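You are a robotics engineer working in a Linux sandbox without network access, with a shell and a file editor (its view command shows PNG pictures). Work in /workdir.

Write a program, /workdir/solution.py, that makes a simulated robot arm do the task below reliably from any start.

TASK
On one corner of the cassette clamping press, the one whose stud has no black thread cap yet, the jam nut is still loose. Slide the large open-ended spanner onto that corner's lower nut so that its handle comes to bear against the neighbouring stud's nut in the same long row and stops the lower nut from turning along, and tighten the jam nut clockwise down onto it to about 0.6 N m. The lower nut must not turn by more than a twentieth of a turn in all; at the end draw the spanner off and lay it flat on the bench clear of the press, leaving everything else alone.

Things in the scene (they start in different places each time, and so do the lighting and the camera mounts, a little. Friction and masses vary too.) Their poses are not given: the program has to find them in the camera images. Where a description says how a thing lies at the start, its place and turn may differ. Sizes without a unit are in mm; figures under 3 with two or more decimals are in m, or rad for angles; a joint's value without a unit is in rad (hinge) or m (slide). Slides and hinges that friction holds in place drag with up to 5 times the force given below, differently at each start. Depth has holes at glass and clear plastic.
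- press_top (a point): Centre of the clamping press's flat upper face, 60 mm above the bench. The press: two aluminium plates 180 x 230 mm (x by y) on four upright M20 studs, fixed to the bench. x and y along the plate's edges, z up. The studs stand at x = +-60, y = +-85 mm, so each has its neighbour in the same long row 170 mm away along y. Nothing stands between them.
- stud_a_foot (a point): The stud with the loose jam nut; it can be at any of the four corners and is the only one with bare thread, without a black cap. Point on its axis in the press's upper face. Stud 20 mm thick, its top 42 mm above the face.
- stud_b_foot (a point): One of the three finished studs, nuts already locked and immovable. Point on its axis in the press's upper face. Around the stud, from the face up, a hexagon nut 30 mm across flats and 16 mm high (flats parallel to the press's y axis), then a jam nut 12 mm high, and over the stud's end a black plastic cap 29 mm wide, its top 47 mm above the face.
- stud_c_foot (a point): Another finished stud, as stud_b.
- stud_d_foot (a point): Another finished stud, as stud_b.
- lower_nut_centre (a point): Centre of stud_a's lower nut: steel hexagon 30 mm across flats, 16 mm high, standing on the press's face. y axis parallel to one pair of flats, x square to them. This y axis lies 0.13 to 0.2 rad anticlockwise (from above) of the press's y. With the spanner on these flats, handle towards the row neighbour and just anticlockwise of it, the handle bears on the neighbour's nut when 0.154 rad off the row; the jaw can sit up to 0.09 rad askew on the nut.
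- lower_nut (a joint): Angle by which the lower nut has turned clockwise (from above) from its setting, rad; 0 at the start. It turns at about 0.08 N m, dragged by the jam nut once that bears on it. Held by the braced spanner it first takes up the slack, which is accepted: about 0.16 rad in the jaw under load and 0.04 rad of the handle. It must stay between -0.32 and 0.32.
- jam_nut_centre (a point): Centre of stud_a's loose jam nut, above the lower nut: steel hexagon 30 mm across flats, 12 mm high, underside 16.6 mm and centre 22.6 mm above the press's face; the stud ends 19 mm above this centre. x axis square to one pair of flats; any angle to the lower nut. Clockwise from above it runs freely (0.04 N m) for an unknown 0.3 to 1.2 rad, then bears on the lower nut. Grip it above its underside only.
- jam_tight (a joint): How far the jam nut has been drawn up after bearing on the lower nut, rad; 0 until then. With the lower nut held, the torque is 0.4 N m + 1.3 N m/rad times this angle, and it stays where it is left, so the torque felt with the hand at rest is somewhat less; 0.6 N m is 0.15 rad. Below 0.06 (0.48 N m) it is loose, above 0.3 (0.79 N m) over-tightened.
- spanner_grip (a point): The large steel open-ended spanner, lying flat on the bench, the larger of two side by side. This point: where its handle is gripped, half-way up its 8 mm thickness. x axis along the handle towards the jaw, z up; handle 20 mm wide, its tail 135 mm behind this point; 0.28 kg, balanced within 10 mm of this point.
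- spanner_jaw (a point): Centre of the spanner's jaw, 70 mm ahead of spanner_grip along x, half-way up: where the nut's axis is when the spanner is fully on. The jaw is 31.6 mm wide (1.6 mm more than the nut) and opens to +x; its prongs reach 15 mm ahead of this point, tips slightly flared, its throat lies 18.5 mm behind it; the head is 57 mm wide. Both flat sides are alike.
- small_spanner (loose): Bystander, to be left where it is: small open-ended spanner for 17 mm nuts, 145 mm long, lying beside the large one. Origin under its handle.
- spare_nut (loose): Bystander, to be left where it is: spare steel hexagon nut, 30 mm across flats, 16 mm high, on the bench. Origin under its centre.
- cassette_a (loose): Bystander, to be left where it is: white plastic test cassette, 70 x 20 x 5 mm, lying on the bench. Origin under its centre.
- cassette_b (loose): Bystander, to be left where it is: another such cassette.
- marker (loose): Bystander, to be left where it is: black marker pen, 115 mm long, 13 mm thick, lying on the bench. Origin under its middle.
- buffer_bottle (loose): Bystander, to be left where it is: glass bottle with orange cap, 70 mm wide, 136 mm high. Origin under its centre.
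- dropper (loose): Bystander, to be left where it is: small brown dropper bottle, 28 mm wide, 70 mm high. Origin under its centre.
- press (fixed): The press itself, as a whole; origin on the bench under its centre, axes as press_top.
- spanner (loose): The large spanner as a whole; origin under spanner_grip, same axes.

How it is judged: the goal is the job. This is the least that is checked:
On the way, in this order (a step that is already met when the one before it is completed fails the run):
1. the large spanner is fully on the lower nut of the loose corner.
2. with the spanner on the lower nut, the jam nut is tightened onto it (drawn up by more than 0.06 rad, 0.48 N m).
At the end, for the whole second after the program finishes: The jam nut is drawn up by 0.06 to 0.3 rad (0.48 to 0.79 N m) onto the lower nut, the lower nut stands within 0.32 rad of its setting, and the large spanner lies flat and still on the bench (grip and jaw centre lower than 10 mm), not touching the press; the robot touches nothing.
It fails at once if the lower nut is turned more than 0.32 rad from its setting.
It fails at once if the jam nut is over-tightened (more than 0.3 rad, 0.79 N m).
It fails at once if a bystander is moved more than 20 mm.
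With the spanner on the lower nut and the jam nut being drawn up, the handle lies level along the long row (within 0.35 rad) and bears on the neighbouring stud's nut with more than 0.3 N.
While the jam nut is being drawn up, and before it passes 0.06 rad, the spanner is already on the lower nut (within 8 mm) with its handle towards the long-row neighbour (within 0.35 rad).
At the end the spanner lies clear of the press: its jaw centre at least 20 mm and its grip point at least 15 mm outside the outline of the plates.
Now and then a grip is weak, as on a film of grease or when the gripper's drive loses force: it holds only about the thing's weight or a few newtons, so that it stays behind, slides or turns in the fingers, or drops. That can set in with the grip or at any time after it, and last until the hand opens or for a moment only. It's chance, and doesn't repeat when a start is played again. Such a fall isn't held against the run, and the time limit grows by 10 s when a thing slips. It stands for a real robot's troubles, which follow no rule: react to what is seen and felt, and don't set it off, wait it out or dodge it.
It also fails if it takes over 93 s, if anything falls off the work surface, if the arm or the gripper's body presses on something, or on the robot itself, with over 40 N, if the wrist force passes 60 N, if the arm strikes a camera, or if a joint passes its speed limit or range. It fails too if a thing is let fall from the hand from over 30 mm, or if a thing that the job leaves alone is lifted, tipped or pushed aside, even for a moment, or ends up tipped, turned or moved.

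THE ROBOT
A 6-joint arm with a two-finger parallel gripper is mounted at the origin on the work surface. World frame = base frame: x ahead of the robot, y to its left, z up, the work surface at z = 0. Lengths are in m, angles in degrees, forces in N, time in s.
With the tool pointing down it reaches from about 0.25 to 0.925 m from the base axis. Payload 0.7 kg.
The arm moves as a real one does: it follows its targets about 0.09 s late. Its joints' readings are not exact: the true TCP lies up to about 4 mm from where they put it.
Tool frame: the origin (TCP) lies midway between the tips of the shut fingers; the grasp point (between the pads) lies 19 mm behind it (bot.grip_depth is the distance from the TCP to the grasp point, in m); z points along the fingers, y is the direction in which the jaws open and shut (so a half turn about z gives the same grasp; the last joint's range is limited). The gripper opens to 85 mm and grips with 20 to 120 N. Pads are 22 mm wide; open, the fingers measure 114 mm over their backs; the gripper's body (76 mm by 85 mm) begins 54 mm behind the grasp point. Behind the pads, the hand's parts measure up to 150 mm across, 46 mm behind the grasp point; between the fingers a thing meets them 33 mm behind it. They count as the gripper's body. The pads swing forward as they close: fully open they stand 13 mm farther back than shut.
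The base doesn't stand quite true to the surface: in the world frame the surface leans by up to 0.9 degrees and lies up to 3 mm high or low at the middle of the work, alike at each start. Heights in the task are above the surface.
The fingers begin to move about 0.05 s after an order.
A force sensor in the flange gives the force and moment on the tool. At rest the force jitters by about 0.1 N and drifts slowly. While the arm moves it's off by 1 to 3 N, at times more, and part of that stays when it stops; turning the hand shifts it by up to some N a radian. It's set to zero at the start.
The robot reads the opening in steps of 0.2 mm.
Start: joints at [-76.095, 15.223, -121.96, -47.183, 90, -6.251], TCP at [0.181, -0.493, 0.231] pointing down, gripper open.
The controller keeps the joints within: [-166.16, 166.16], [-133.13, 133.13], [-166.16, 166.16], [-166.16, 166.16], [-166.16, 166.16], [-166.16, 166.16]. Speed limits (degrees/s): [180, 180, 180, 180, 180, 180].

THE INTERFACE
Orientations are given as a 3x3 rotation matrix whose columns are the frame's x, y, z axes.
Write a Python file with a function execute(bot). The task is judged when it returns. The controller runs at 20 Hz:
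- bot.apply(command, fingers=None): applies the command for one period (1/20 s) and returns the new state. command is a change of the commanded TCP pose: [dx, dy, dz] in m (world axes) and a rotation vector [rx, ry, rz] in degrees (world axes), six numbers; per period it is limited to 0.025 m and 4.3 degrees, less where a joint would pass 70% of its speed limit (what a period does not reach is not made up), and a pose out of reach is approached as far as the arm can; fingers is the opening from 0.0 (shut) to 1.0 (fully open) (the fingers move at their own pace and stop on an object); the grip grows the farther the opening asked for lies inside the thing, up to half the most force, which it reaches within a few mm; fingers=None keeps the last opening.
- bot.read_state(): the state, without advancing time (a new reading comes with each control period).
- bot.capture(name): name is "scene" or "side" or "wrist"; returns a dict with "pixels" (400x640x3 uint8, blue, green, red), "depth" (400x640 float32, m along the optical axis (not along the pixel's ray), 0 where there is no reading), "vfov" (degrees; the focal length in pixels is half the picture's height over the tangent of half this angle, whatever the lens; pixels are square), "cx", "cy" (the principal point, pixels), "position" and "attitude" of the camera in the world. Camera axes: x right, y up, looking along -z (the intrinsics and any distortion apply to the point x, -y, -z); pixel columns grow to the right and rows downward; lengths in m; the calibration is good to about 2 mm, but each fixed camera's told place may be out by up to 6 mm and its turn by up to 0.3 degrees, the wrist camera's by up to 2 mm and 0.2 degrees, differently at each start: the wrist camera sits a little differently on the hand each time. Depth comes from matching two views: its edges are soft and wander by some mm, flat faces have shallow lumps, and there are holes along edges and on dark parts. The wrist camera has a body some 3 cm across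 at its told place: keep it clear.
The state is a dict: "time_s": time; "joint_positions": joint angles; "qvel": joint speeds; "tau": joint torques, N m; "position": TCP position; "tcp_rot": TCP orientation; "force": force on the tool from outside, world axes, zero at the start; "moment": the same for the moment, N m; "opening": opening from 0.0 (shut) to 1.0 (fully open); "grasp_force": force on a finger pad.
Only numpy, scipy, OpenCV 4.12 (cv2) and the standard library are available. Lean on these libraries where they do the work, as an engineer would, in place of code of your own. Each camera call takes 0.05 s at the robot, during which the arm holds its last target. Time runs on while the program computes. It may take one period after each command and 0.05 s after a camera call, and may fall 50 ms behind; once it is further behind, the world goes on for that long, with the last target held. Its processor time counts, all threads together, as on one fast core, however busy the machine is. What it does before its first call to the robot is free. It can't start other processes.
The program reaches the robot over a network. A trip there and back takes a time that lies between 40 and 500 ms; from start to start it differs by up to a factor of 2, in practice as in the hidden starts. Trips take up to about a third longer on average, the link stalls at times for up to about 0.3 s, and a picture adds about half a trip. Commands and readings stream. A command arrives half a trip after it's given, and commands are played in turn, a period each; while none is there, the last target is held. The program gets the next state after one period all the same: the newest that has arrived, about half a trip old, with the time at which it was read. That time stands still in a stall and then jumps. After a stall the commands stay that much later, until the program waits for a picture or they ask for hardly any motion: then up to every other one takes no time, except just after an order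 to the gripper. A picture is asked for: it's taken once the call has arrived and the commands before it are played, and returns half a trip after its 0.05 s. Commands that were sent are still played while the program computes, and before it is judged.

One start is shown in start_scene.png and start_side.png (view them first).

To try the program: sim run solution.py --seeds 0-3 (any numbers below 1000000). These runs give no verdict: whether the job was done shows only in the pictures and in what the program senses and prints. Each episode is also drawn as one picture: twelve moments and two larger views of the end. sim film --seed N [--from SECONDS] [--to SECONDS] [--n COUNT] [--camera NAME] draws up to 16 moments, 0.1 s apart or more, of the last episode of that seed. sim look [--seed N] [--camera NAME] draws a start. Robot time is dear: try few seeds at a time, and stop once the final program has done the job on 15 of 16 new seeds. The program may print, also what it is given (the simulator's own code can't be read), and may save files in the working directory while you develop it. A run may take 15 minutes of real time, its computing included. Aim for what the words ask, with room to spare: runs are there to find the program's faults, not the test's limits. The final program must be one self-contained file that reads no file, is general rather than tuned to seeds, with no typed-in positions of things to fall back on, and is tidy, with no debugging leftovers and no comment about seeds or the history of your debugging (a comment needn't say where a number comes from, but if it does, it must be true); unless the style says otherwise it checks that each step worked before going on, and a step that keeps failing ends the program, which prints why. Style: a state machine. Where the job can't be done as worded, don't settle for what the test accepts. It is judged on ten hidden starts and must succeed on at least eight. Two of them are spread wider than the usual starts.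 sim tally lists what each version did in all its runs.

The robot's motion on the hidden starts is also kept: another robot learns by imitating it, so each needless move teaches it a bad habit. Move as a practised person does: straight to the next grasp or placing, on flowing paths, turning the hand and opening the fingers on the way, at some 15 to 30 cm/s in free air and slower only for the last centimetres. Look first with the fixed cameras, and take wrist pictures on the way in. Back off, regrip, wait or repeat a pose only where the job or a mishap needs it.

View /workdir/start_scene.png

View /workdir/start_side.png

```bash
cd /workdir; ls -la; sim --help; sim run --help; sim look --help; sim film --help; nproc; python3 -c "import matplotlib; print('mpl')"
```

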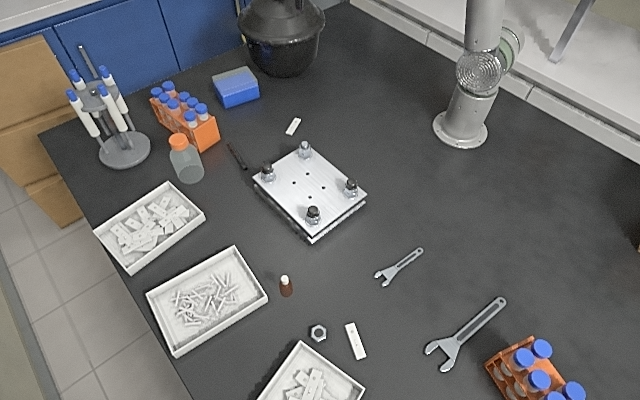

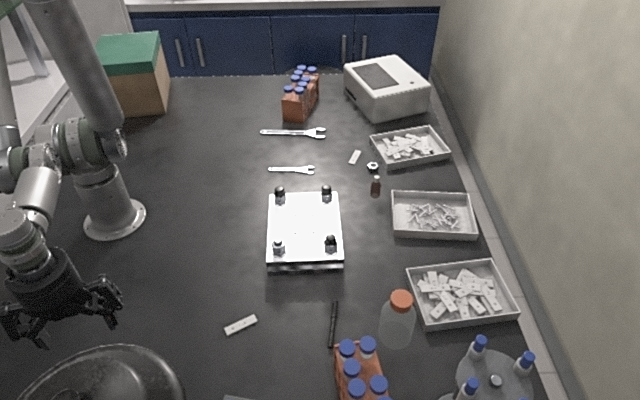

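```text
total 780
drwxr-xr-x  3 agent agent   4096 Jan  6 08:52 .
drwxr-xr-x 23 root  root    4096 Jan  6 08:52 ..
drwxr-xr-x  2 agent agent   4096 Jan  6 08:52 pics
-rw-r--r--  1 agent agent 403415 Jan  1  1970 start_scene.png
-rw-r--r--  1 agent agent 377691 Jan  1  1970 start_side.png
usage: sim [-h] {run,look,film,tally} ...

positional arguments:
  {run,look,film,tally}

options:
  -h, --help            show this help message and exit
usage: sim run [-h] [--seeds SEEDS] [--film] program

positional arguments:
  program

options:
  -h, --help     show this help message and exit
  --seeds SEEDS
  --film
usage: sim look [-h] [--seed SEED] [--camera CAMERA]

options:
  -h, --help       show this help message and exit
  --seed SEED
  --camera CAMERA
usage: sim film [-h] [--seed SEED] [--from START] [--to STOP] [--n N]
                [--camera CAMERA]

options:
  -h, --help       show this help message and exit
  --seed SEED
  --from START
  --to STOP
  --n N
  --camera CAMERA
4
Traceback (most recent call last):
  File "<string>", line 1, in <module>
    import matplotlib; print('mpl')
    ^^^^^^^^^^^^^^^^^
ModuleNotFoundError: No module named 'matplotlib'
```

```bash
cd /workdir; for s in 1 2 3 4 5 6; do sim look --seed $s; done; sim look --seed 1 --camera wrist; ls pics; sim tally
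```

```text
picture: /workdir/pics/look_1.png
picture: /workdir/pics/look_2.png
picture: /workdir/pics/look_3.png
picture: /workdir/pics/look_4.png
picture: /workdir/pics/look_5.png
picture: /workdir/pics/look_6.png
picture: /workdir/pics/look_7.png
look_1.png
look_2.png
look_3.png
look_4.png
look_5.png
look_6.png
look_7.png
no runs yet
```

```bash
cd /workdir; python3 -c "
import cv2,numpy as np
im=[cv2.imread(f'pics/look_{i}.png') for i in range(1,8)]
print([i.shape for i in im])
cv2.imwrite('m.png',np.vstack([np.hstack(im[0:2]),np.hstack(im[2:4]),np.hstack(im[4:6])]))
"
```

View /workdir/m.png

View /workdir/pics/look_7.png

```text
[(400, 640, 3), (400, 640, 3), (400, 640, 3), (400, 640, 3), (400, 640, 3), (400, 640, 3), (400, 640, 3)]
```

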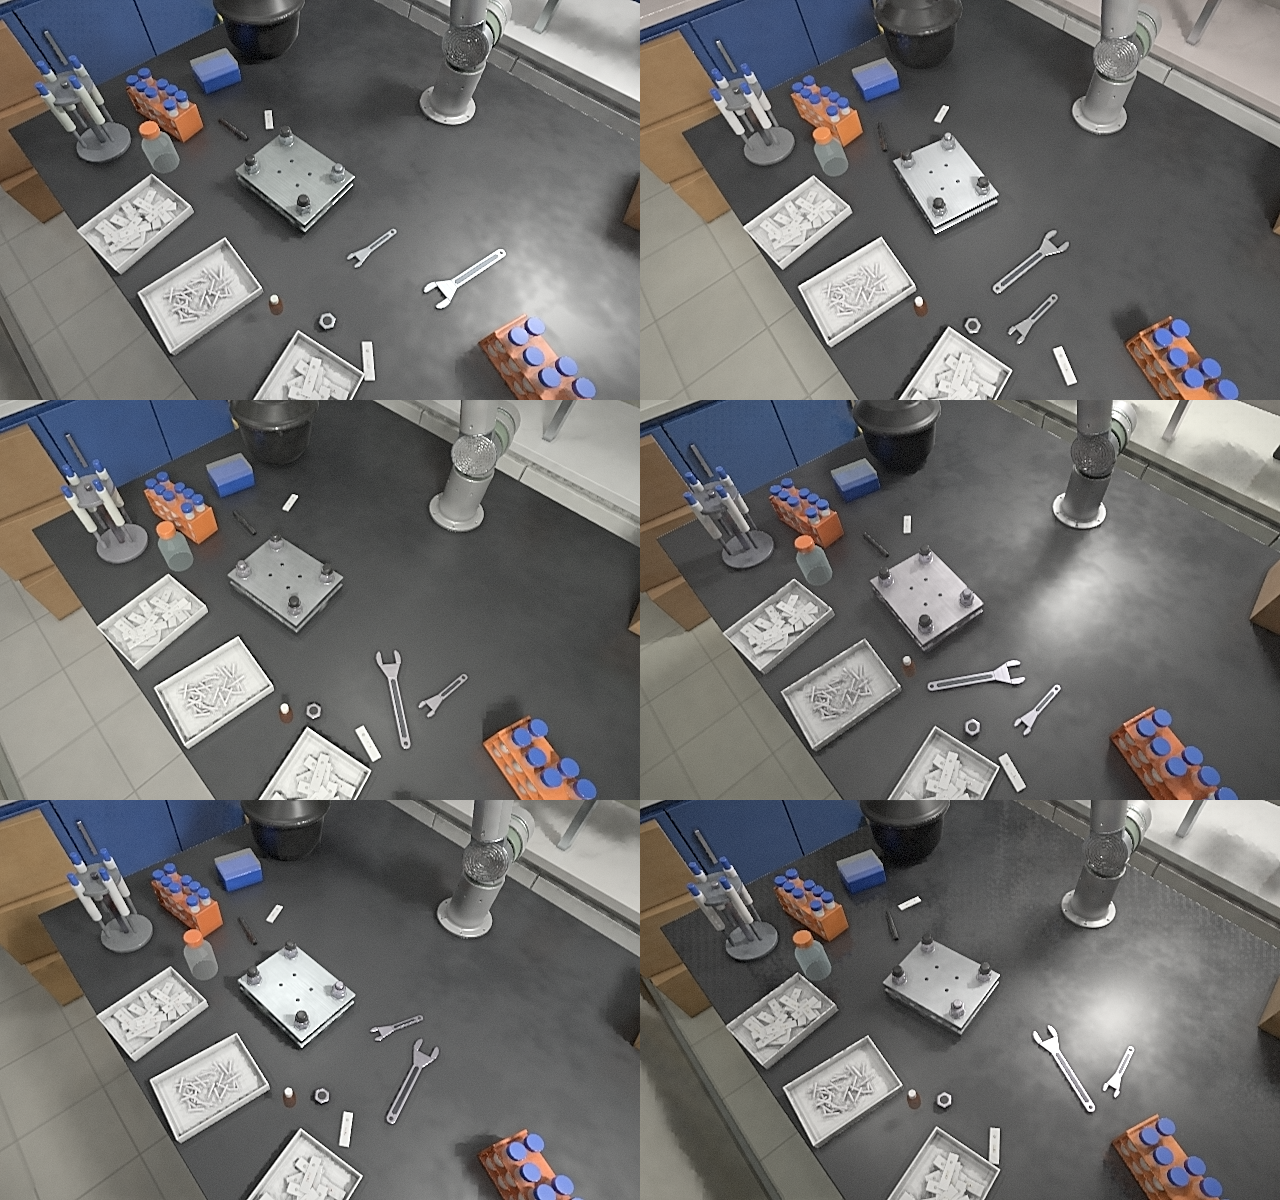

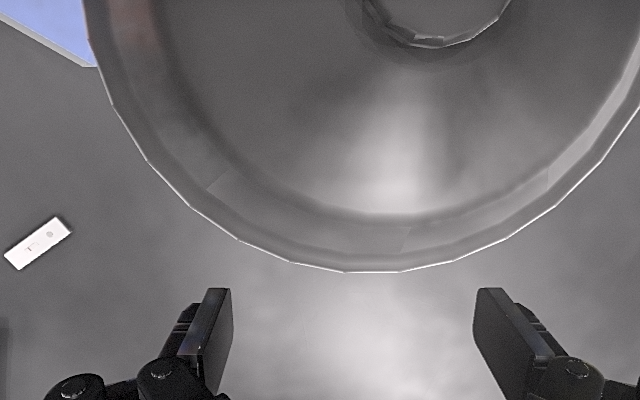

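```bash
cd /workdir; mkdir -p data; cat > probe0.py <<'E'
import pickle,glob,numpy as np
def execute(bot):
    d={'state':bot.read_state()}
    for n in('scene','side','wrist'):
        d[n]=bot.capture(n); print(n,bot.read_state()['time_s'])
    k=len(glob.glob('/workdir/data/s*.pkl'))
    import os,time
    f='/workdir/data/s_%d.pkl'%int(abs(d['scene']['position'][0])*1e6)
    pickle.dump(d,open(f,'wb')); print(f, bot.grip_depth,[a for a in dir(bot) if a[0]!='_'])
    np.set_printoptions(precision=4,suppress=True)
    if k==0:
        print(d['state'])
        for n in('scene','side','wrist'): print(n,{a:b for a,b in d[n].items() if a not in('pixels','depth')})
E
sim run probe0.py --seeds 0-9; ls data
```

```text
seed 0: ran (1.73 s)
  peaks (forces smoothed over 0.04 s; joint_speed as a share of its limit): {'wrist_N': 0.01, 'joint_speed': 0.0}
  printed:
    scene 0.1167
    side 0.2583
    wrist 0.4
    /workdir/data/s_861361.pkl 0.0187 ['PlanningError', 'apply', 'capture', 'grip_depth', 'read_state']
seed 1: ran (1.72 s)
  peaks (forces smoothed over 0.04 s; joint_speed as a share of its limit): {'wrist_N': 0.01, 'joint_speed': 0.0}
  printed:
    scene 0.1167
    side 0.2583
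    wrist 0.3917
    /workdir/data/s_864530.pkl 0.0187 ['PlanningError', 'apply', 'capture', 'grip_depth', 'read_state']
seed 2: ran (1.67 s)
  peaks (forces smoothed over 0.04 s; joint_speed as a share of its limit): {'wrist_N': 0.01, 'joint_speed': 0.0}
  printed:
    scene 0.1
    side 0.2167
    wrist 0.3417
    /workdir/data/s_880807.pkl 0.0187 ['PlanningError', 'apply', 'capture', 'grip_depth', 'read_state']
    {'time_s': 0.0, 'joint_positions': array([ -76.0939,   15.2525, -121.9866,  -47.1622,   90.0004,   -6.2508]), 'qvel': array([-0.0497, -0.0719,  0.0995,  0.043 ,  0.0949, -0.1097]), 'tau': array([ -0.2184, -16.6408,  11.463 ,  -2.5418,  -0.0129,  -0.0152]), 'position': array([ 0.1808, -0.4925,  0.2308]), 'tcp_rot': array([[ 0.3446, -0.9388, -0.0003],
           [-0.9388, -0.3446,  0.0013],
           [-0.0013, -0.0002, -1.    ]]), 'force': array([0., 0., 0.]), 'moment': array([-0.0001,  0.0012,  0.0009]), 'grasp_force': 0.0, 'opening': 1.0003747072599531}
    scene {'vfov': 54.483081054463035, 'cx': 315.3430104605394, 'cy': 196.91653792315478, 'position': array([0.8808, 0.3671, 0.8432]), 'attitude': array([[-0.7477, -0.5594,  0.3577],
           [ 0.6638, -0.6186,  0.4202],
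           [-0.0138,  0.5517,  0.8339]])}
    side {'vfov': 48.040902608734086, 'cx': 316.89971292016077, 'cy': 194.15950444109, 'position': array([ 0.5122, -0.8596,  0.8669]), 'attitude': array([[ 0.9992,  0.0096, -0.04  ],
           [-0.0356,  0.6898, -0.7231],
           [ 0.0207,  0.724 ,  0.6895]])}
    wrist {'vfov': 50.54988733018118, 'cx': 317.71388530575115, 'cy': 201.3655796949955, 'position': array([ 0.2236, -0.567 ,  0.3728]), 'attitude': array([[-0.9388,  0.3253,  0.1134],
           [-0.3445, -0.8874, -0.3065],
           [ 0.0009, -0.3268,  0.9451]])}
seed 3: ran (1.77 s)
  peaks (forces smoothed over 0.04 s; joint_speed as a share of its limit): {'wrist_N': 0.01, 'joint_speed': 0.0}
  printed:
    scene 0.125
    side 0.2833
    wrist 0.4417
    /workdir/data/s_880019.pkl 0.0187 ['PlanningError', 'apply', 'capture', 'grip_depth', 'read_state']
seed 4: ran (1.66 s)
  peaks (forces smoothed over 0.04 s; joint_speed as a share of its limit): {'wrist_N': 0.01, 'joint_speed': 0.0}
  printed:
    scene 0.1
    side 0.2167
    wrist 0.3417
    /workdir/data/s_877593.pkl 0.0187 ['PlanningError', 'apply', 'capture', 'grip_depth', 'read_state']
seed 5: ran (1.71 s)
  peaks (forces smoothed over 0.04 s; joint_speed as a share of its limit): {'wrist_N': 0.01, 'joint_speed': 0.0}
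  printed:
    scene 0.1083
    side 0.25
    wrist 0.3833
    /workdir/data/s_867831.pkl 0.0187 ['PlanningError', 'apply', 'capture', 'grip_depth', 'read_state']
seed 6: ran (1.65 s)
  peaks (forces smoothed over 0.04 s; joint_speed as a share of its limit): {'wrist_N': 0.01, 'joint_speed': 0.0}
  printed:
    scene 0.0917
    side 0.2167
    wrist 0.325
    /workdir/data/s_863097.pkl 0.0187 ['PlanningError', 'apply', 'capture', 'grip_depth', 'read_state']
seed 7: ran (1.77 s)
  peaks (forces smoothed over 0.04 s; joint_speed as a share of its limit): {'wrist_N': 0.01, 'joint_speed': 0.0}
  printed:
    scene 0.125
    side 0.2833
    wrist 0.4417
    /workdir/data/s_855992.pkl 0.0187 ['PlanningError', 'apply', 'capture', 'grip_depth', 'read_state']
seed 8: ran (1.83 s)
  peaks (forces smoothed over 0.04 s; joint_speed as a share of its limit): {'wrist_N': 0.01, 'joint_speed': 0.0}
  printed:
    scene 0.1333
    side 0.3167
    wrist 0.4917
    /workdir/data/s_895050.pkl 0.0187 ['PlanningError', 'apply', 'capture', 'grip_depth', 'read_state']
seed 9: ran (1.67 s)
  peaks (forces smoothed over 0.04 s; joint_speed as a share of its limit): {'wrist_N': 0.01, 'joint_speed': 0.0}
  printed:
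    scene 0.1
    side 0.2167
    wrist 0.3417
    /workdir/data/s_869172.pkl 0.0187 ['PlanningError', 'apply', 'capture', 'grip_depth', 'read_state']
10 run
s_855992.pkl
s_861361.pkl
s_863097.pkl
s_864530.pkl
s_867831.pkl
s_869172.pkl
s_877593.pkl
s_880019.pkl
s_880807.pkl
s_895050.pkl
```

```bash
cd /workdir; i=0; for f in 861361 864530 880807 880019 877593 867831 863097 855992 895050 869172; do mv data/s_$f.pkl data/start$i.pkl; i=$((i+1)); done
cat > util.py <<'E'
import pickle,numpy as np,cv2
np.set_printoptions(precision=4,suppress=True,linewidth=150)
def load(f): return pickle.load(open(f,'rb'))
def cloud(c):
    h,w=c['depth'].shape; f=h/2/np.tan(np.radians(c['vfov'])/2)
    u,v=np.meshgrid(np.arange(w),np.arange(h)); d=c['depth']
    P=np.stack([(u-c['cx'])/f*d,-(v-c['cy'])/f*d,-d],-1)
    return P@c['attitude'].T+c['position'],d>0
def proj(c,P):
    f=200/np.tan(np.radians(c['vfov'])/2); q=(P-c['position'])@c['attitude']
    return np.stack([c['cx']+f*q[...,0]/-q[...,2],c['cy']-f*q[...,1]/-q[...,2]],-1)
def ortho(c,x0,x1,y0,y1,z,res):
    X,Y=np.meshgrid(np.arange(x0,x1,res),np.arange(y1,y0,-res))
    uv=proj(c,np.stack([X,Y,X*0+z],-1)).astype(np.float32)
    return cv2.remap(c['pixels'],uv[...,0],uv[...,1],cv2.INTER_CUBIC)
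def hcol(z,ok,lo,hi):
    im=cv2.applyColorMap(np.uint8(np.clip((z-lo)/(hi-lo),0,1)*255),cv2.COLORMAP_TURBO); im[~ok]=0; return im
E
python3 -c "
from util import *
rows=[]
for i in (0,6,8):
    d=load(f'data/start{i}.pkl'); r=[]
    for n in('scene','side'):
        P,ok=cloud(d[n]); r.append(hcol(P[...,2],ok,-.015,.025))
    r.append(d['side']['pixels'])
    rows.append(np.hstack(r))
cv2.imwrite('m.png',np.vstack(rows))
for i in range(10):
    d=load(f'data/start{i}.pkl'); s=d['state'];c=d['wrist']
    print(s['tcp_rot'].T@(c['position']-s['position']),(s['tcp_rot'].T@c['attitude'])[:,2],c['vfov'],c['cx'],c['cy'])
rows=[]
for k in (0,5):
  for n in('scene','side'):
    rows.append(np.hstack([ortho(load(f'data/start{i}.pkl')[n],.15,.85,-.4,.55,0,.002) for i in range(k,k+5)]))
cv2.imwrite('m2.png',np.vstack(rows))
"
```

View /workdir/m.png

View /workdir/m2.png

```text
[ 0.0844 -0.0146 -0.1422] [ 0.3255 -0.001  -0.9455] 50.54988733018118 317.71388530575115 201.3655796949955
[ 0.0844 -0.0146 -0.1422] [ 0.3255 -0.001  -0.9455] 50.54988733018118 317.71388530575115 201.3655796949955
[ 0.0844 -0.0146 -0.1422] [ 0.3255 -0.001  -0.9455] 50.54988733018118 317.71388530575115 201.3655796949955
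[ 0.0844 -0.0146 -0.1422] [ 0.3255 -0.001  -0.9455] 50.54988733018118 317.71388530575115 201.3655796949955
[ 0.0845 -0.0146 -0.1422] [ 0.3255 -0.001  -0.9455] 50.54988733018118 317.71388530575115 201.3655796949955
[ 0.0844 -0.0146 -0.1422] [ 0.3255 -0.001  -0.9455] 50.54988733018118 317.71388530575115 201.3655796949955
[ 0.0844 -0.0146 -0.1422] [ 0.3255 -0.001  -0.9455] 50.54988733018118 317.71388530575115 201.3655796949955
[ 0.0845 -0.0146 -0.1422] [ 0.3255 -0.001  -0.9455] 50.54988733018118 317.71388530575115 201.3655796949955
[ 0.0844 -0.0146 -0.1422] [ 0.3255 -0.001  -0.9455] 50.54988733018118 317.71388530575115 201.3655796949955
[ 0.0844 -0.0146 -0.1422] [ 0.3255 -0.001  -0.9455] 50.54988733018118 317.71388530575115 201.3655796949955
```

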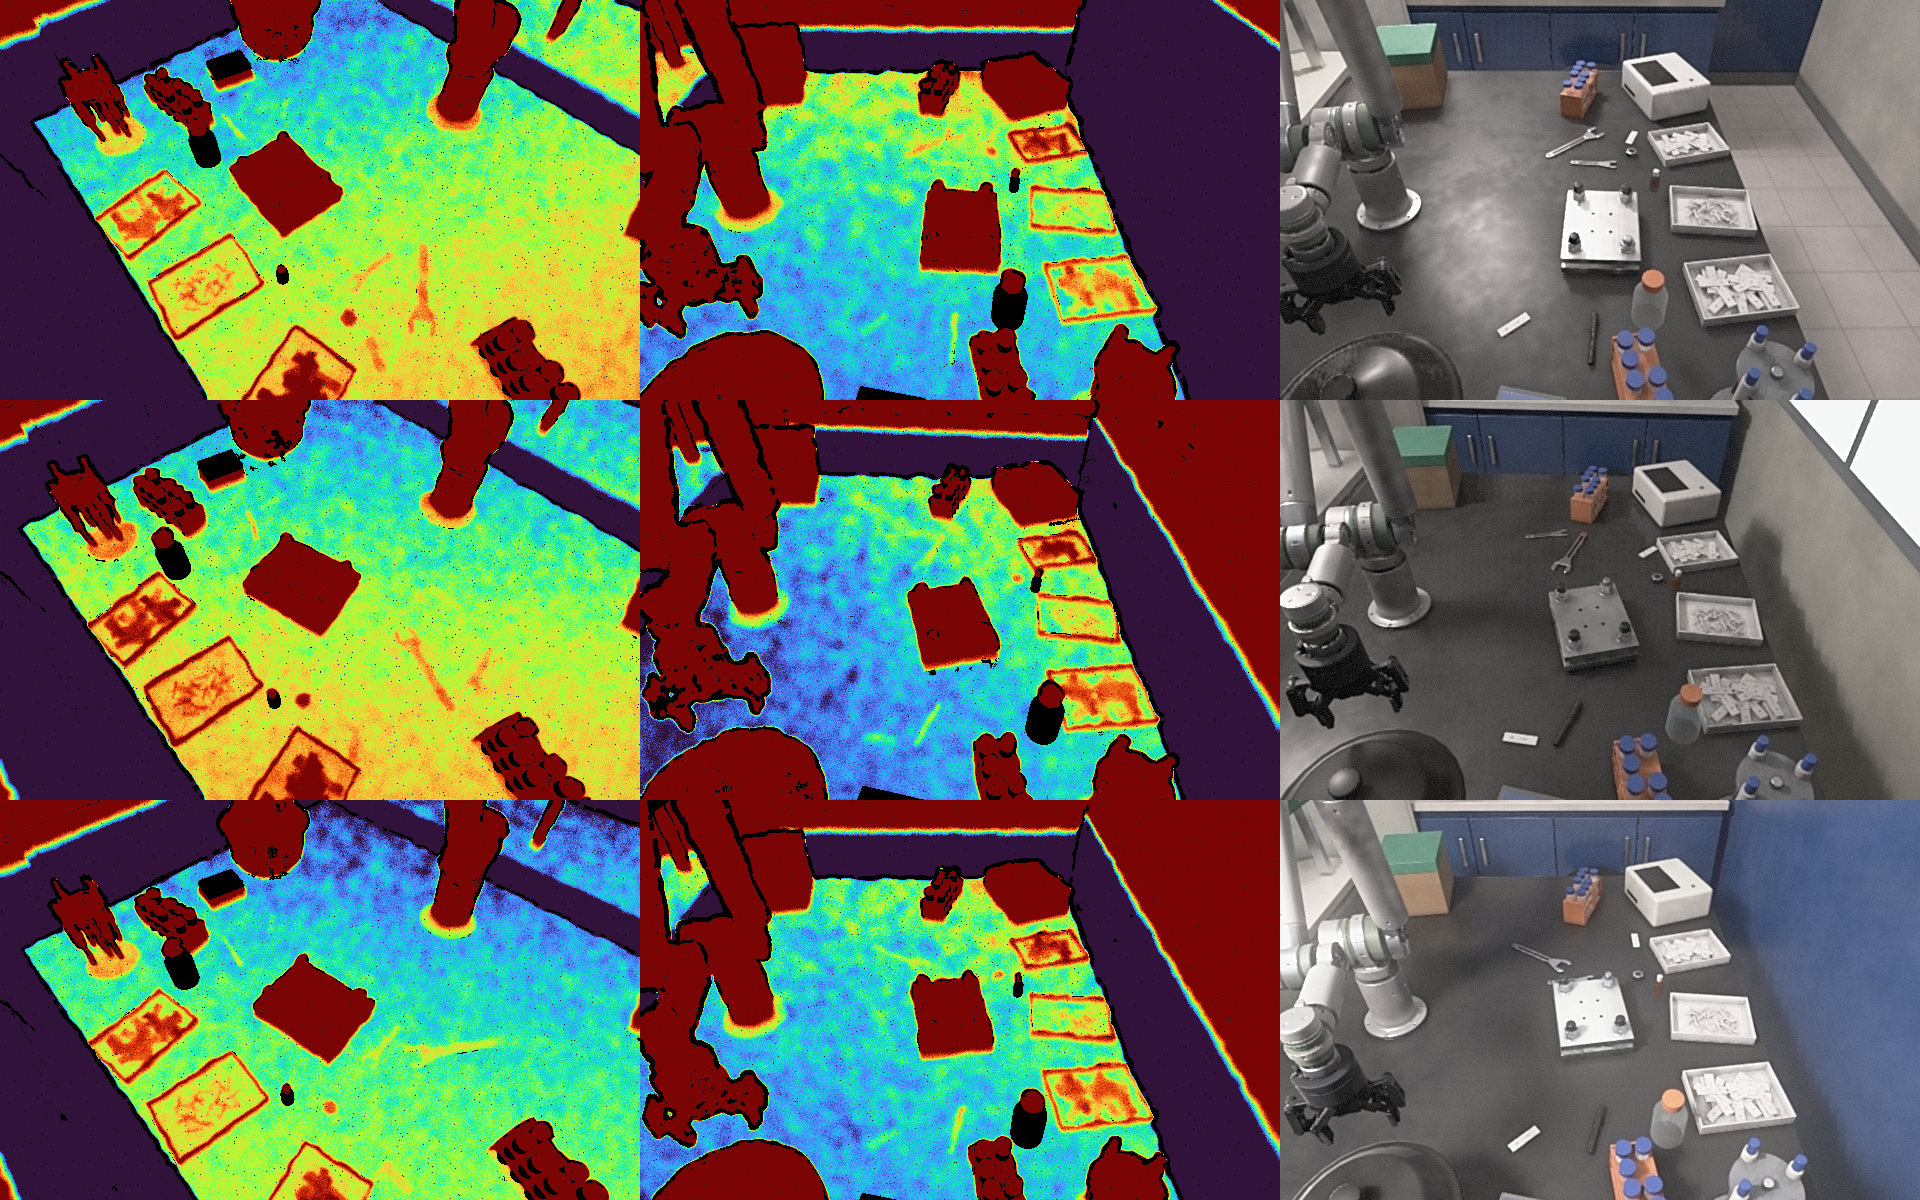

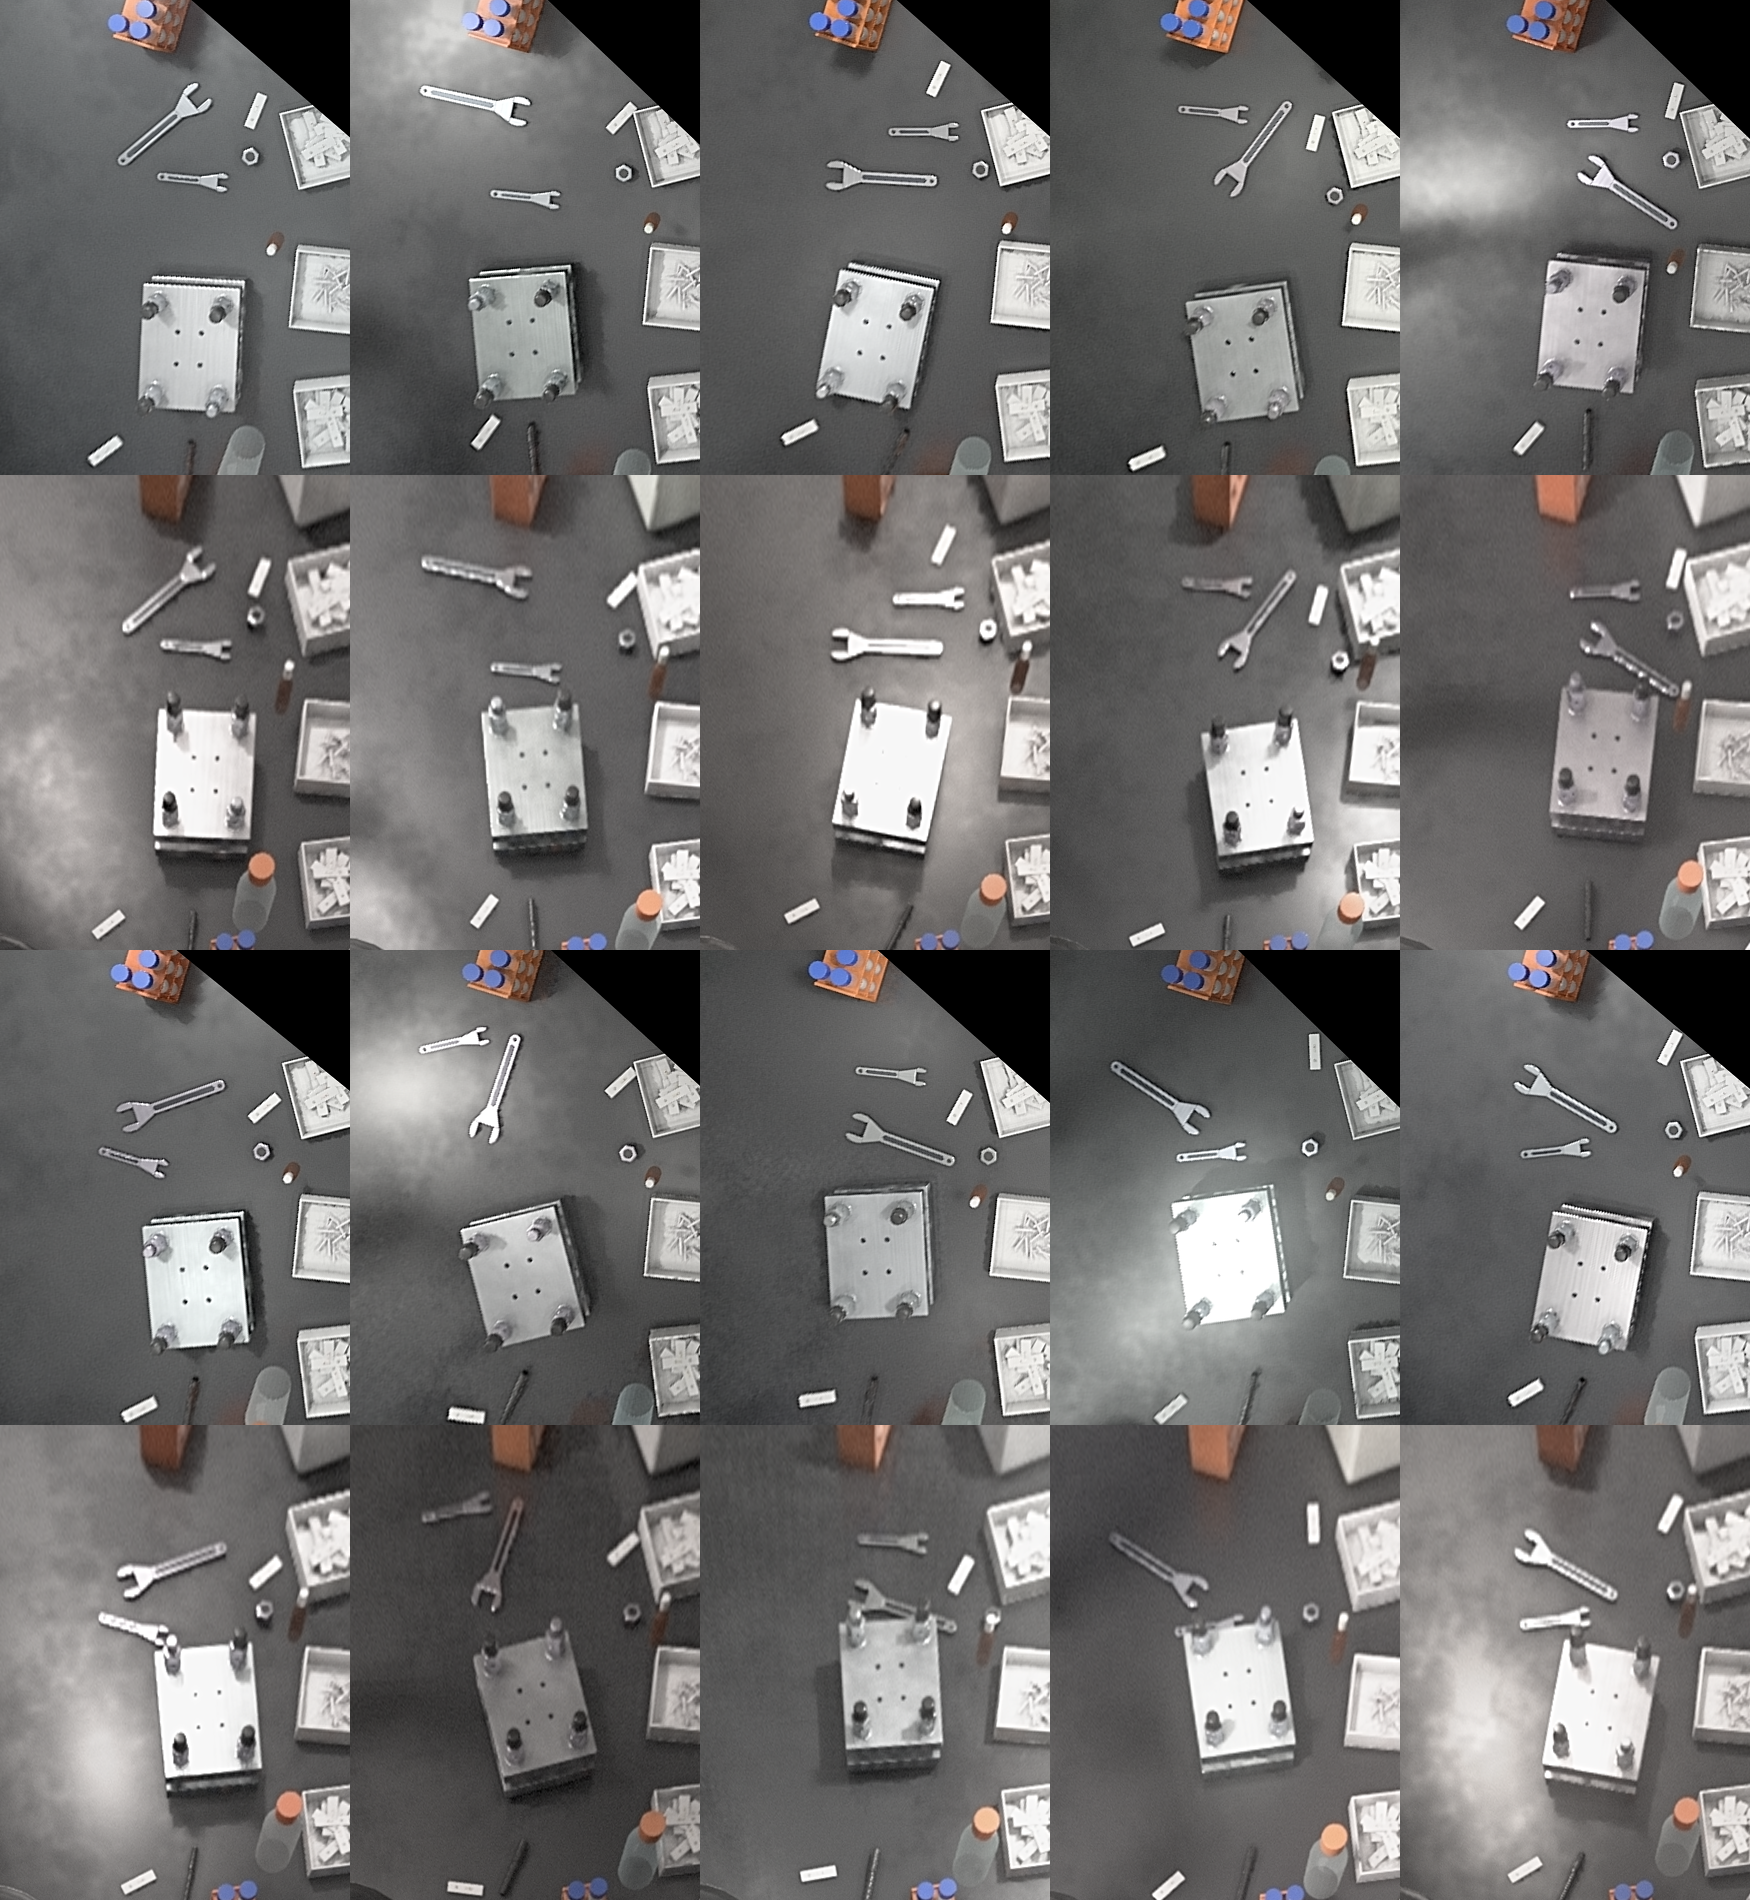

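```bash
cd /workdir; cat > coarse.py <<'E'
from util import *
from scipy import ndimage
def fit_plane(P,tols):
    A=np.c_[P[:,:2],np.ones(len(P))]; k=np.ones(len(P),bool)
    for t in tols:
        c=np.linalg.lstsq(A[k],P[k,2],rcond=None)[0]; k=abs(A@c-P[:,2])<t
    return c
RES=.002; X0,Y0=.15,-.45; NX,NY=340,520
def hmap(c):
    P,ok=cloud(c); Q=P[ok]
    m=(abs(Q[:,2])<.02)&(Q[:,0]>.2)&(Q[:,0]<.75)&(abs(Q[:,1])<.45)
    pl=fit_plane(Q[m][::10],(.006,.004,.003,.003))
    h=Q[:,2]-Q[:,:2]@pl[:2]-pl[2]
    i=((Q[:,0]-X0)/RES+.5).astype(int); j=((Q[:,1]-Y0)/RES+.5).astype(int)
    k=(i>=0)&(i<NX)&(j>=0)&(j<NY)&(h>-.02)
    H=np.full((NY,NX),-1,np.float32); np.maximum.at(H,(j[k],i[k]),h[k])
    hole=H<-.5
    H[hole]=cv2.dilate(H,np.ones((3,3)))[hole]
    return H,pl
if __name__=='__main__':
  rows=[]
  for n in('scene','side'):
    r=[]
    for i in range(10):
        H,pl=hmap(load(f'data/start{i}.pkl')[n]); print(n,pl,pl@[.5,0,1])
        if i in (0,2,4,7,8): r.append(hcol(H,H>-.5,-.004,.012)[::-1])
    rows.append(np.hstack(r))
  r=[]
  for i in (0,2,4,7,8):
    H,pl=hmap(load(f'data/start{i}.pkl')['scene']); r.append(hcol(H,H>-.5,.04,.12)[::-1])
  rows.append(np.hstack(r))
  cv2.imwrite('m.png',np.vstack(rows))
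E
python3 coarse.py
```

View /workdir/m.png

```text
scene [0.0059 0.014  0.0004] 0.0033875733398805313
scene [ 0.0112  0.0128 -0.0087] -0.003146665563738058
scene [ 0.0104  0.0156 -0.0071] -0.0018950077578716897
scene [ 0.0116  0.0085 -0.0069] -0.001137874550080938
scene [0.0082 0.0113 0.0024] 0.006484512765199948
scene [ 0.0077  0.0087 -0.0006] 0.003281695762347381
scene [ 0.0117  0.0103 -0.0009] 0.004905843470775161
scene [ 0.0065  0.0113 -0.0022] 0.0009917678630693891
scene [ 0.0117  0.0063 -0.0061] -0.00018846820296855842
scene [ 0.0112  0.0142 -0.0033] 0.0023329932791965
side [ 0.0056  0.0116 -0.0034] -0.0006081282804214247
side [ 0.0071  0.0082 -0.008 ] -0.004474510974602959
side [ 0.0153  0.0115 -0.0088] -0.0011712932333508147
side [ 0.011   0.0062 -0.0082] -0.0027050795786206254
side [ 0.0072  0.013  -0.0017] 0.0019176060669448681
side [0.0123 0.014  0.0024] 0.008528212190826175
side [ 0.0134  0.0098 -0.0094] -0.002729965656479521
side [ 0.0102  0.0104 -0.0019] 0.0031763529772047506
side [ 0.0097  0.0077 -0.0062] -0.0013360410156503522
side [ 0.0089  0.015  -0.0039] 0.0005249465978489709
```

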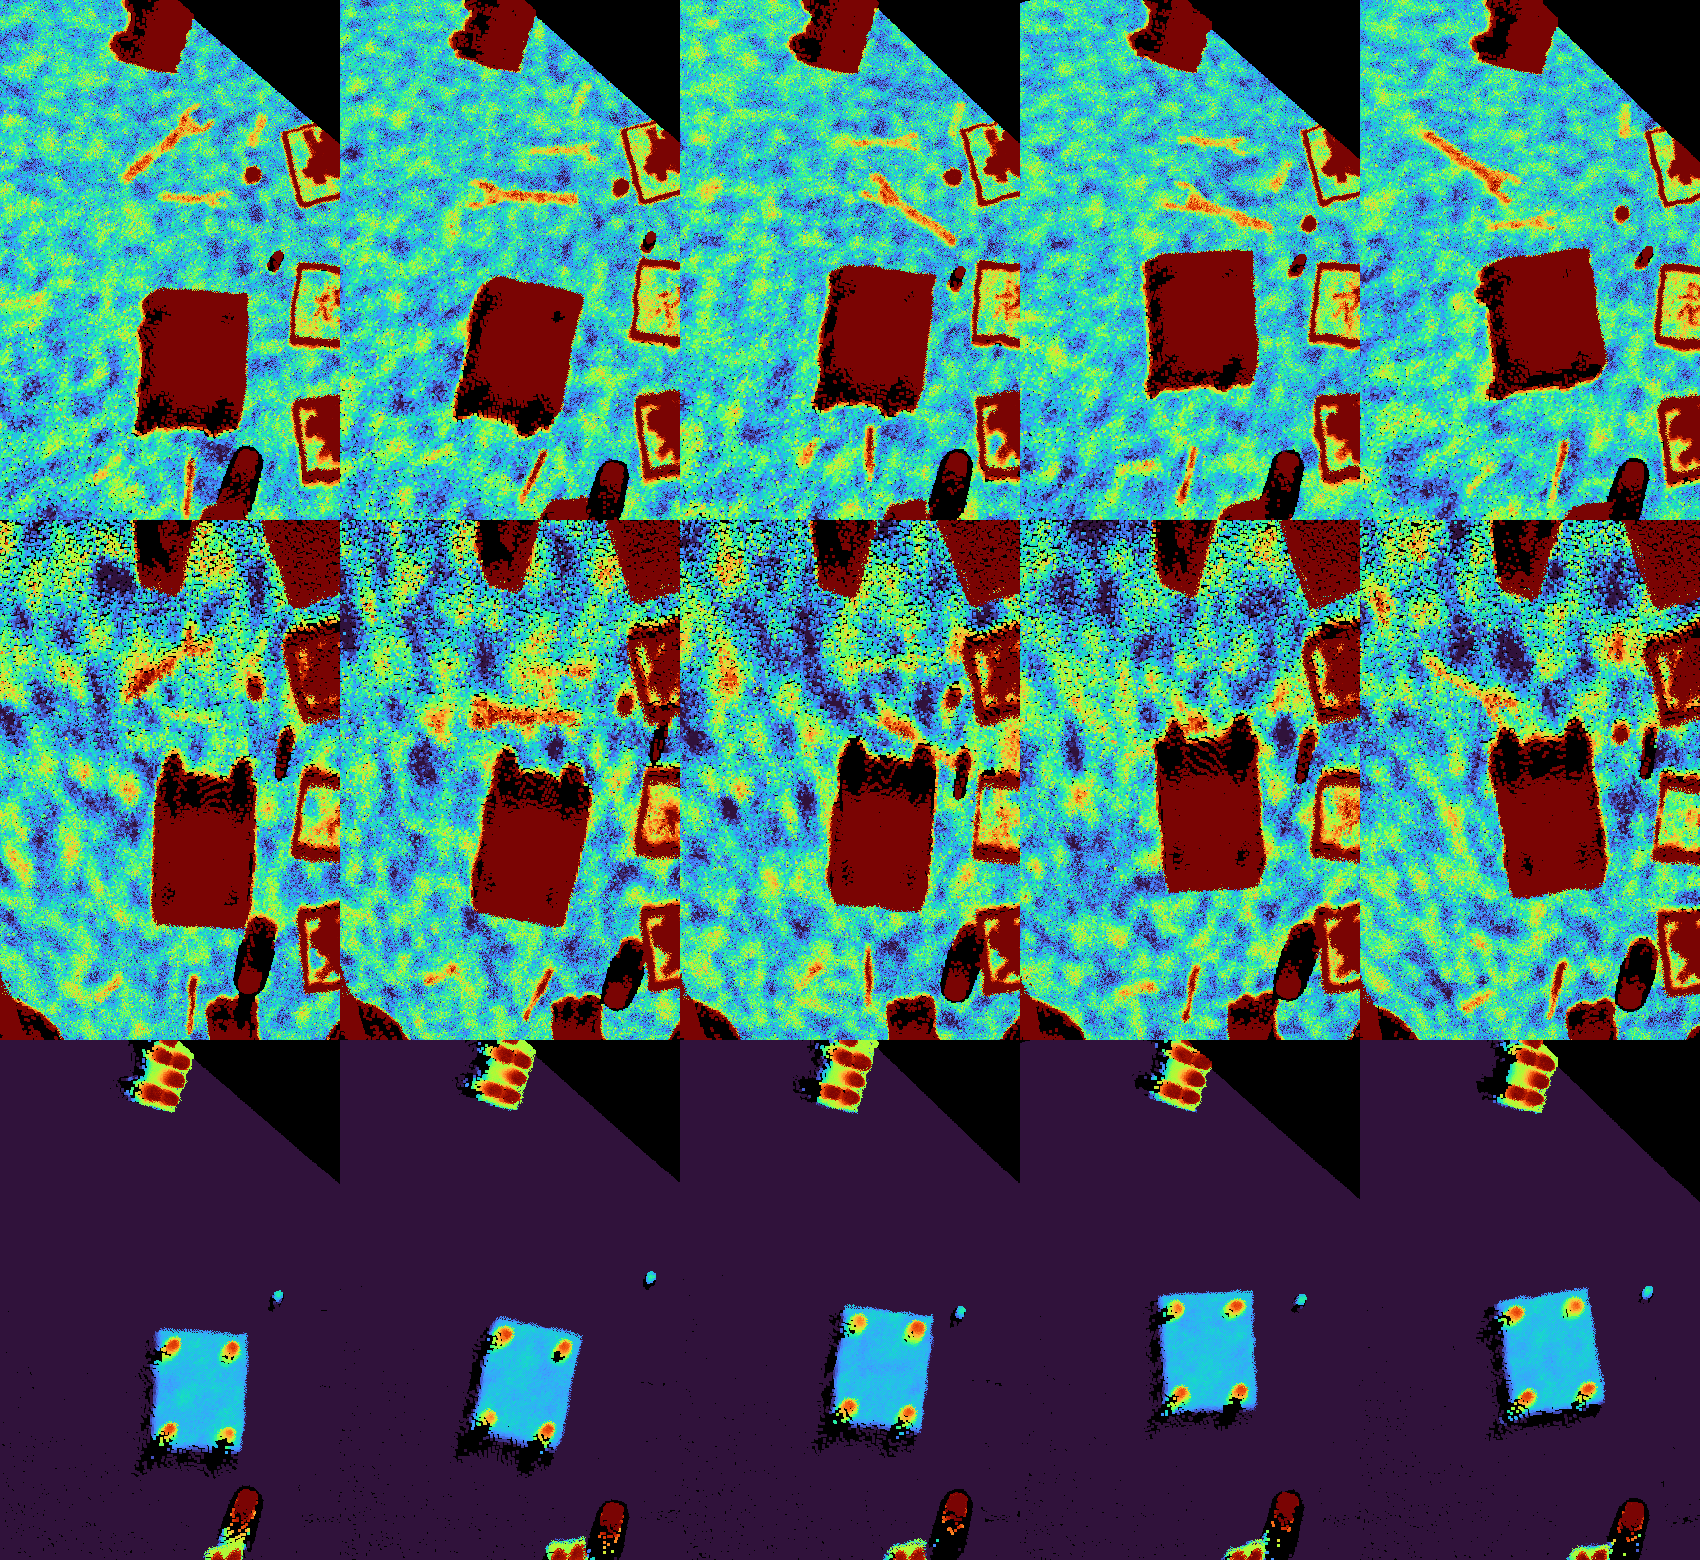

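```bash
cd /workdir; cat >> coarse.py <<'E'
def rot2(a): return np.array([[np.cos(a),-np.sin(a)],[np.sin(a),np.cos(a)]])
def press(H):
    m=cv2.morphologyEx(np.uint8((H>.054)&(H<.115)),cv2.MORPH_CLOSE,np.ones((3,3)))
    m=cv2.morphologyEx(m,cv2.MORPH_OPEN,np.ones((5,5)))
    n,l,st,ce=cv2.connectedComponentsWithStats(m)
    k=1+np.argmin(abs(st[1:,4]*RES**2-.18*.23))
    pts=cv2.findNonZero(np.uint8(l==k)); (cx,cy),(w,h),a=cv2.minAreaRect(pts)
    if w>h: a+=90
    a=(a+90)%180-90
    return np.array([X0+cx*RES,Y0+cy*RES]),np.radians(a),(w,h)
half=[(-135,10),(30,10),(52,28),(85,24),(85,16),(60,16),(51,0)]
OUT=np.array(half+[(x,-y) for x,y in half[::-1]])*1e-3
def spanner(H):
    h=np.where(H>-.5,H,0); e=np.minimum(abs(h),.007)-np.minimum(abs(h-.007),.007)
    e=cv2.resize(e.astype(np.float32),None,fx=.5,fy=.5,interpolation=cv2.INTER_AREA)
    best=[]
    for a in np.radians(np.arange(0,360,4)):
        T=np.zeros((81,81),np.uint8); cv2.fillPoly(T,[np.int32((OUT@rot2(a).T/.004+40)*16)],1,shift=4)
        ring=cv2.dilate(T,np.ones((7,7)))-T
        s=cv2.filter2D(e,-1,np.float32(T/T.sum()-ring/ring.sum()))
        _,mx,_,loc=cv2.minMaxLoc(s); best.append((mx,a,loc))
    mx,a,loc=max(best)
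    return np.array([X0+(loc[0]*2+.5)*RES,Y0+(loc[1]*2+.5)*RES]),a,mx
E
python3 -c "
from coarse import *
import time
for i in range(10):
    H,pl=hmap(load(f'data/start{i}.pkl')['scene']); t=time.process_time(); p=press(H); s=spanner(H); print(i,p[0],np.degrees(p[1]),p[2],s[0],np.degrees(s[1]),s[2],time.process_time()-t)
"
cat > probe1.py <<'E'
import sys; sys.path.insert(0,'/workdir')
E
cat util.py >> probe1.py; sed -e '/^from util/d' -e '/^if __name__/,/imwrite/d' coarse.py >> probe1.py
cat >> probe1.py <<'E'
from scipy.spatial.transform import Rotation as Ro
def execute(bot):
    log=[];pics={}
    s=bot.read_state(); cur=[s['position'].copy(),s['tcp_rot'].copy(),np.arctan2(s['tcp_rot'][1,0],s['tcp_rot'][0,0])]
    pics['scene']=bot.capture('scene'); H,pl=hmap(pics['scene']); pc,pa,_=press(H); sp,sa,_=spanner(H)
    B=Ro.from_rotvec([pl[1],-pl[0],0]).as_matrix(); O=np.array([0,0,pl[2]])
    def step(p,R,f=None):
        s=bot.apply(np.r_[p-cur[0],np.degrees(Ro.from_matrix(R@cur[1].T).as_rotvec())],f); cur[0],cur[1]=p,R
        log.append(dict(s,cp=p,cR=R,cf=f)); return s
    def go(p,yaw,T=None,f=None):
        p1=B@np.array(p)+O; p0=cur[0].copy(); y0=cur[2]
        T=T or max(np.linalg.norm(p1-p0)/.2,abs(yaw-y0)/.75,.6); n=int(T*20)
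        for k in range(1,n+1):
            u=k/n; u=u*u*(3-2*u); y=y0+(yaw-y0)*u
            step(p0+(p1-p0)*u,B@Ro.from_euler('z',y).as_matrix()@np.diag([1,-1,-1]),f)
        cur[2]=yaw
    def wait(n,f=None):
        for _ in range(n): step(cur[0],cur[1],f)
    def pic(n): pics[n]=bot.capture('wrist'); pics[n]['k']=len(log); pics[n]['state']=bot.read_state()
    pic('start')
    go([*pc,.24],0.); pic('p0'); wait(6); pic('p0b')
    st=pc+rot2(pa)@[.06,-.085]
    go([*(st+[0,.1]),.125],-1.4+pa); wait(3); pic('p1')
    go([*(st+[0,.02]),.125],-1.4+pa); wait(3); pic('p2')
    go([*st,.125],-1.4+pa); wait(3); pic('p3'); 
    go([*st,.125],-.4+pa,T=3); wait(10); go([*st,.125],.1+pa,T=3); wait(10);pic('p4')
    sa=(sa+2.6)%(2*np.pi)-2.6
    go([*sp,.13],sa); wait(3); pic('s0')
    go([*sp,.06],sa,f=.5); wait(10); pic('s1'); wait(15,f=.25); pic('s2'); wait(15,f=0); pic('s3')
    pickle.dump(dict(log=log,pics=pics,B=B,O=O),open('/workdir/data/p1_%d.pkl'%(pc[0]*1e4),'wb'))
E
sim run probe1.py --seeds 0; ls data
```

```text
0 [ 0.5497 -0.1093] -2.3859405517578125 (118.8968276977539, 93.87687683105469) [0.495 0.311] 40.0 0.0071139526553452015 0.4774384249999999
1 [ 0.5202 -0.0922] 5.04245138168335 (91.67324829101562, 117.3089370727539) [0.423 0.343] 348.0 0.007557440083473921 0.4911439070000001
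2 [ 0.5234 -0.0932] -11.97613525390625 (117.38810729980469, 90.62006378173828) [0.491 0.199] 176.0 0.006937183439731598 0.4946645030000001
3 [ 0.5575 -0.1289] 9.462323188781738 (92.72101593017578, 119.18925476074219) [0.551 0.239] 232.00000000000003 0.007048248779028654 0.4844993559999997
4 [ 0.5562 -0.0663] -6.546295166015625 (116.80721282958984, 90.6184310913086) [0.591 0.175] 148.0 0.007152432110160589 0.49085135400000013
5 [ 0.5645 -0.0847] 5.000644207000732 (90.26760864257812, 119.00780487060547) [0.471 0.239] 200.0 0.006849050521850586 0.48431173499999947
6 [ 0.5211 -0.0714] 14.264512062072754 (93.6151123046875, 117.74576568603516) [0.443 0.251] 252.0 0.006914327386766672 0.49016956399999945
7 [ 0.5289 -0.0324] 3.2396998405456543 (93.24696350097656, 117.54768371582031) [0.535 0.171] 160.0 0.006373322568833828 0.4794125969999996
8 [ 0.5341 -0.0337] 8.130102157592773 (94.04521179199219, 118.22826385498047) [0.383 0.251] 328.0 0.00686584273353219 0.4972403029999999
9 [ 0.5511 -0.0767] -9.782409667968752 (116.55613708496094, 93.17695617675781) [0.467 0.259] 152.0 0.007060220465064049 0.4864706380000001
seed 0: ran (21.99 s, 0.17 s of it while the program computed)
  peaks (forces smoothed over 0.04 s; joint_speed as a share of its limit): {'wrist_N': 1.18, 'joint_speed': 0.37}
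seed 0 drawn, picture: /workdir/pics/film_11_0.png
1 run
p1_5496.pkl
start0.pkl
start1.pkl
start2.pkl
start3.pkl
start4.pkl
start5.pkl
start6.pkl
start7.pkl
start8.pkl
start9.pkl
```

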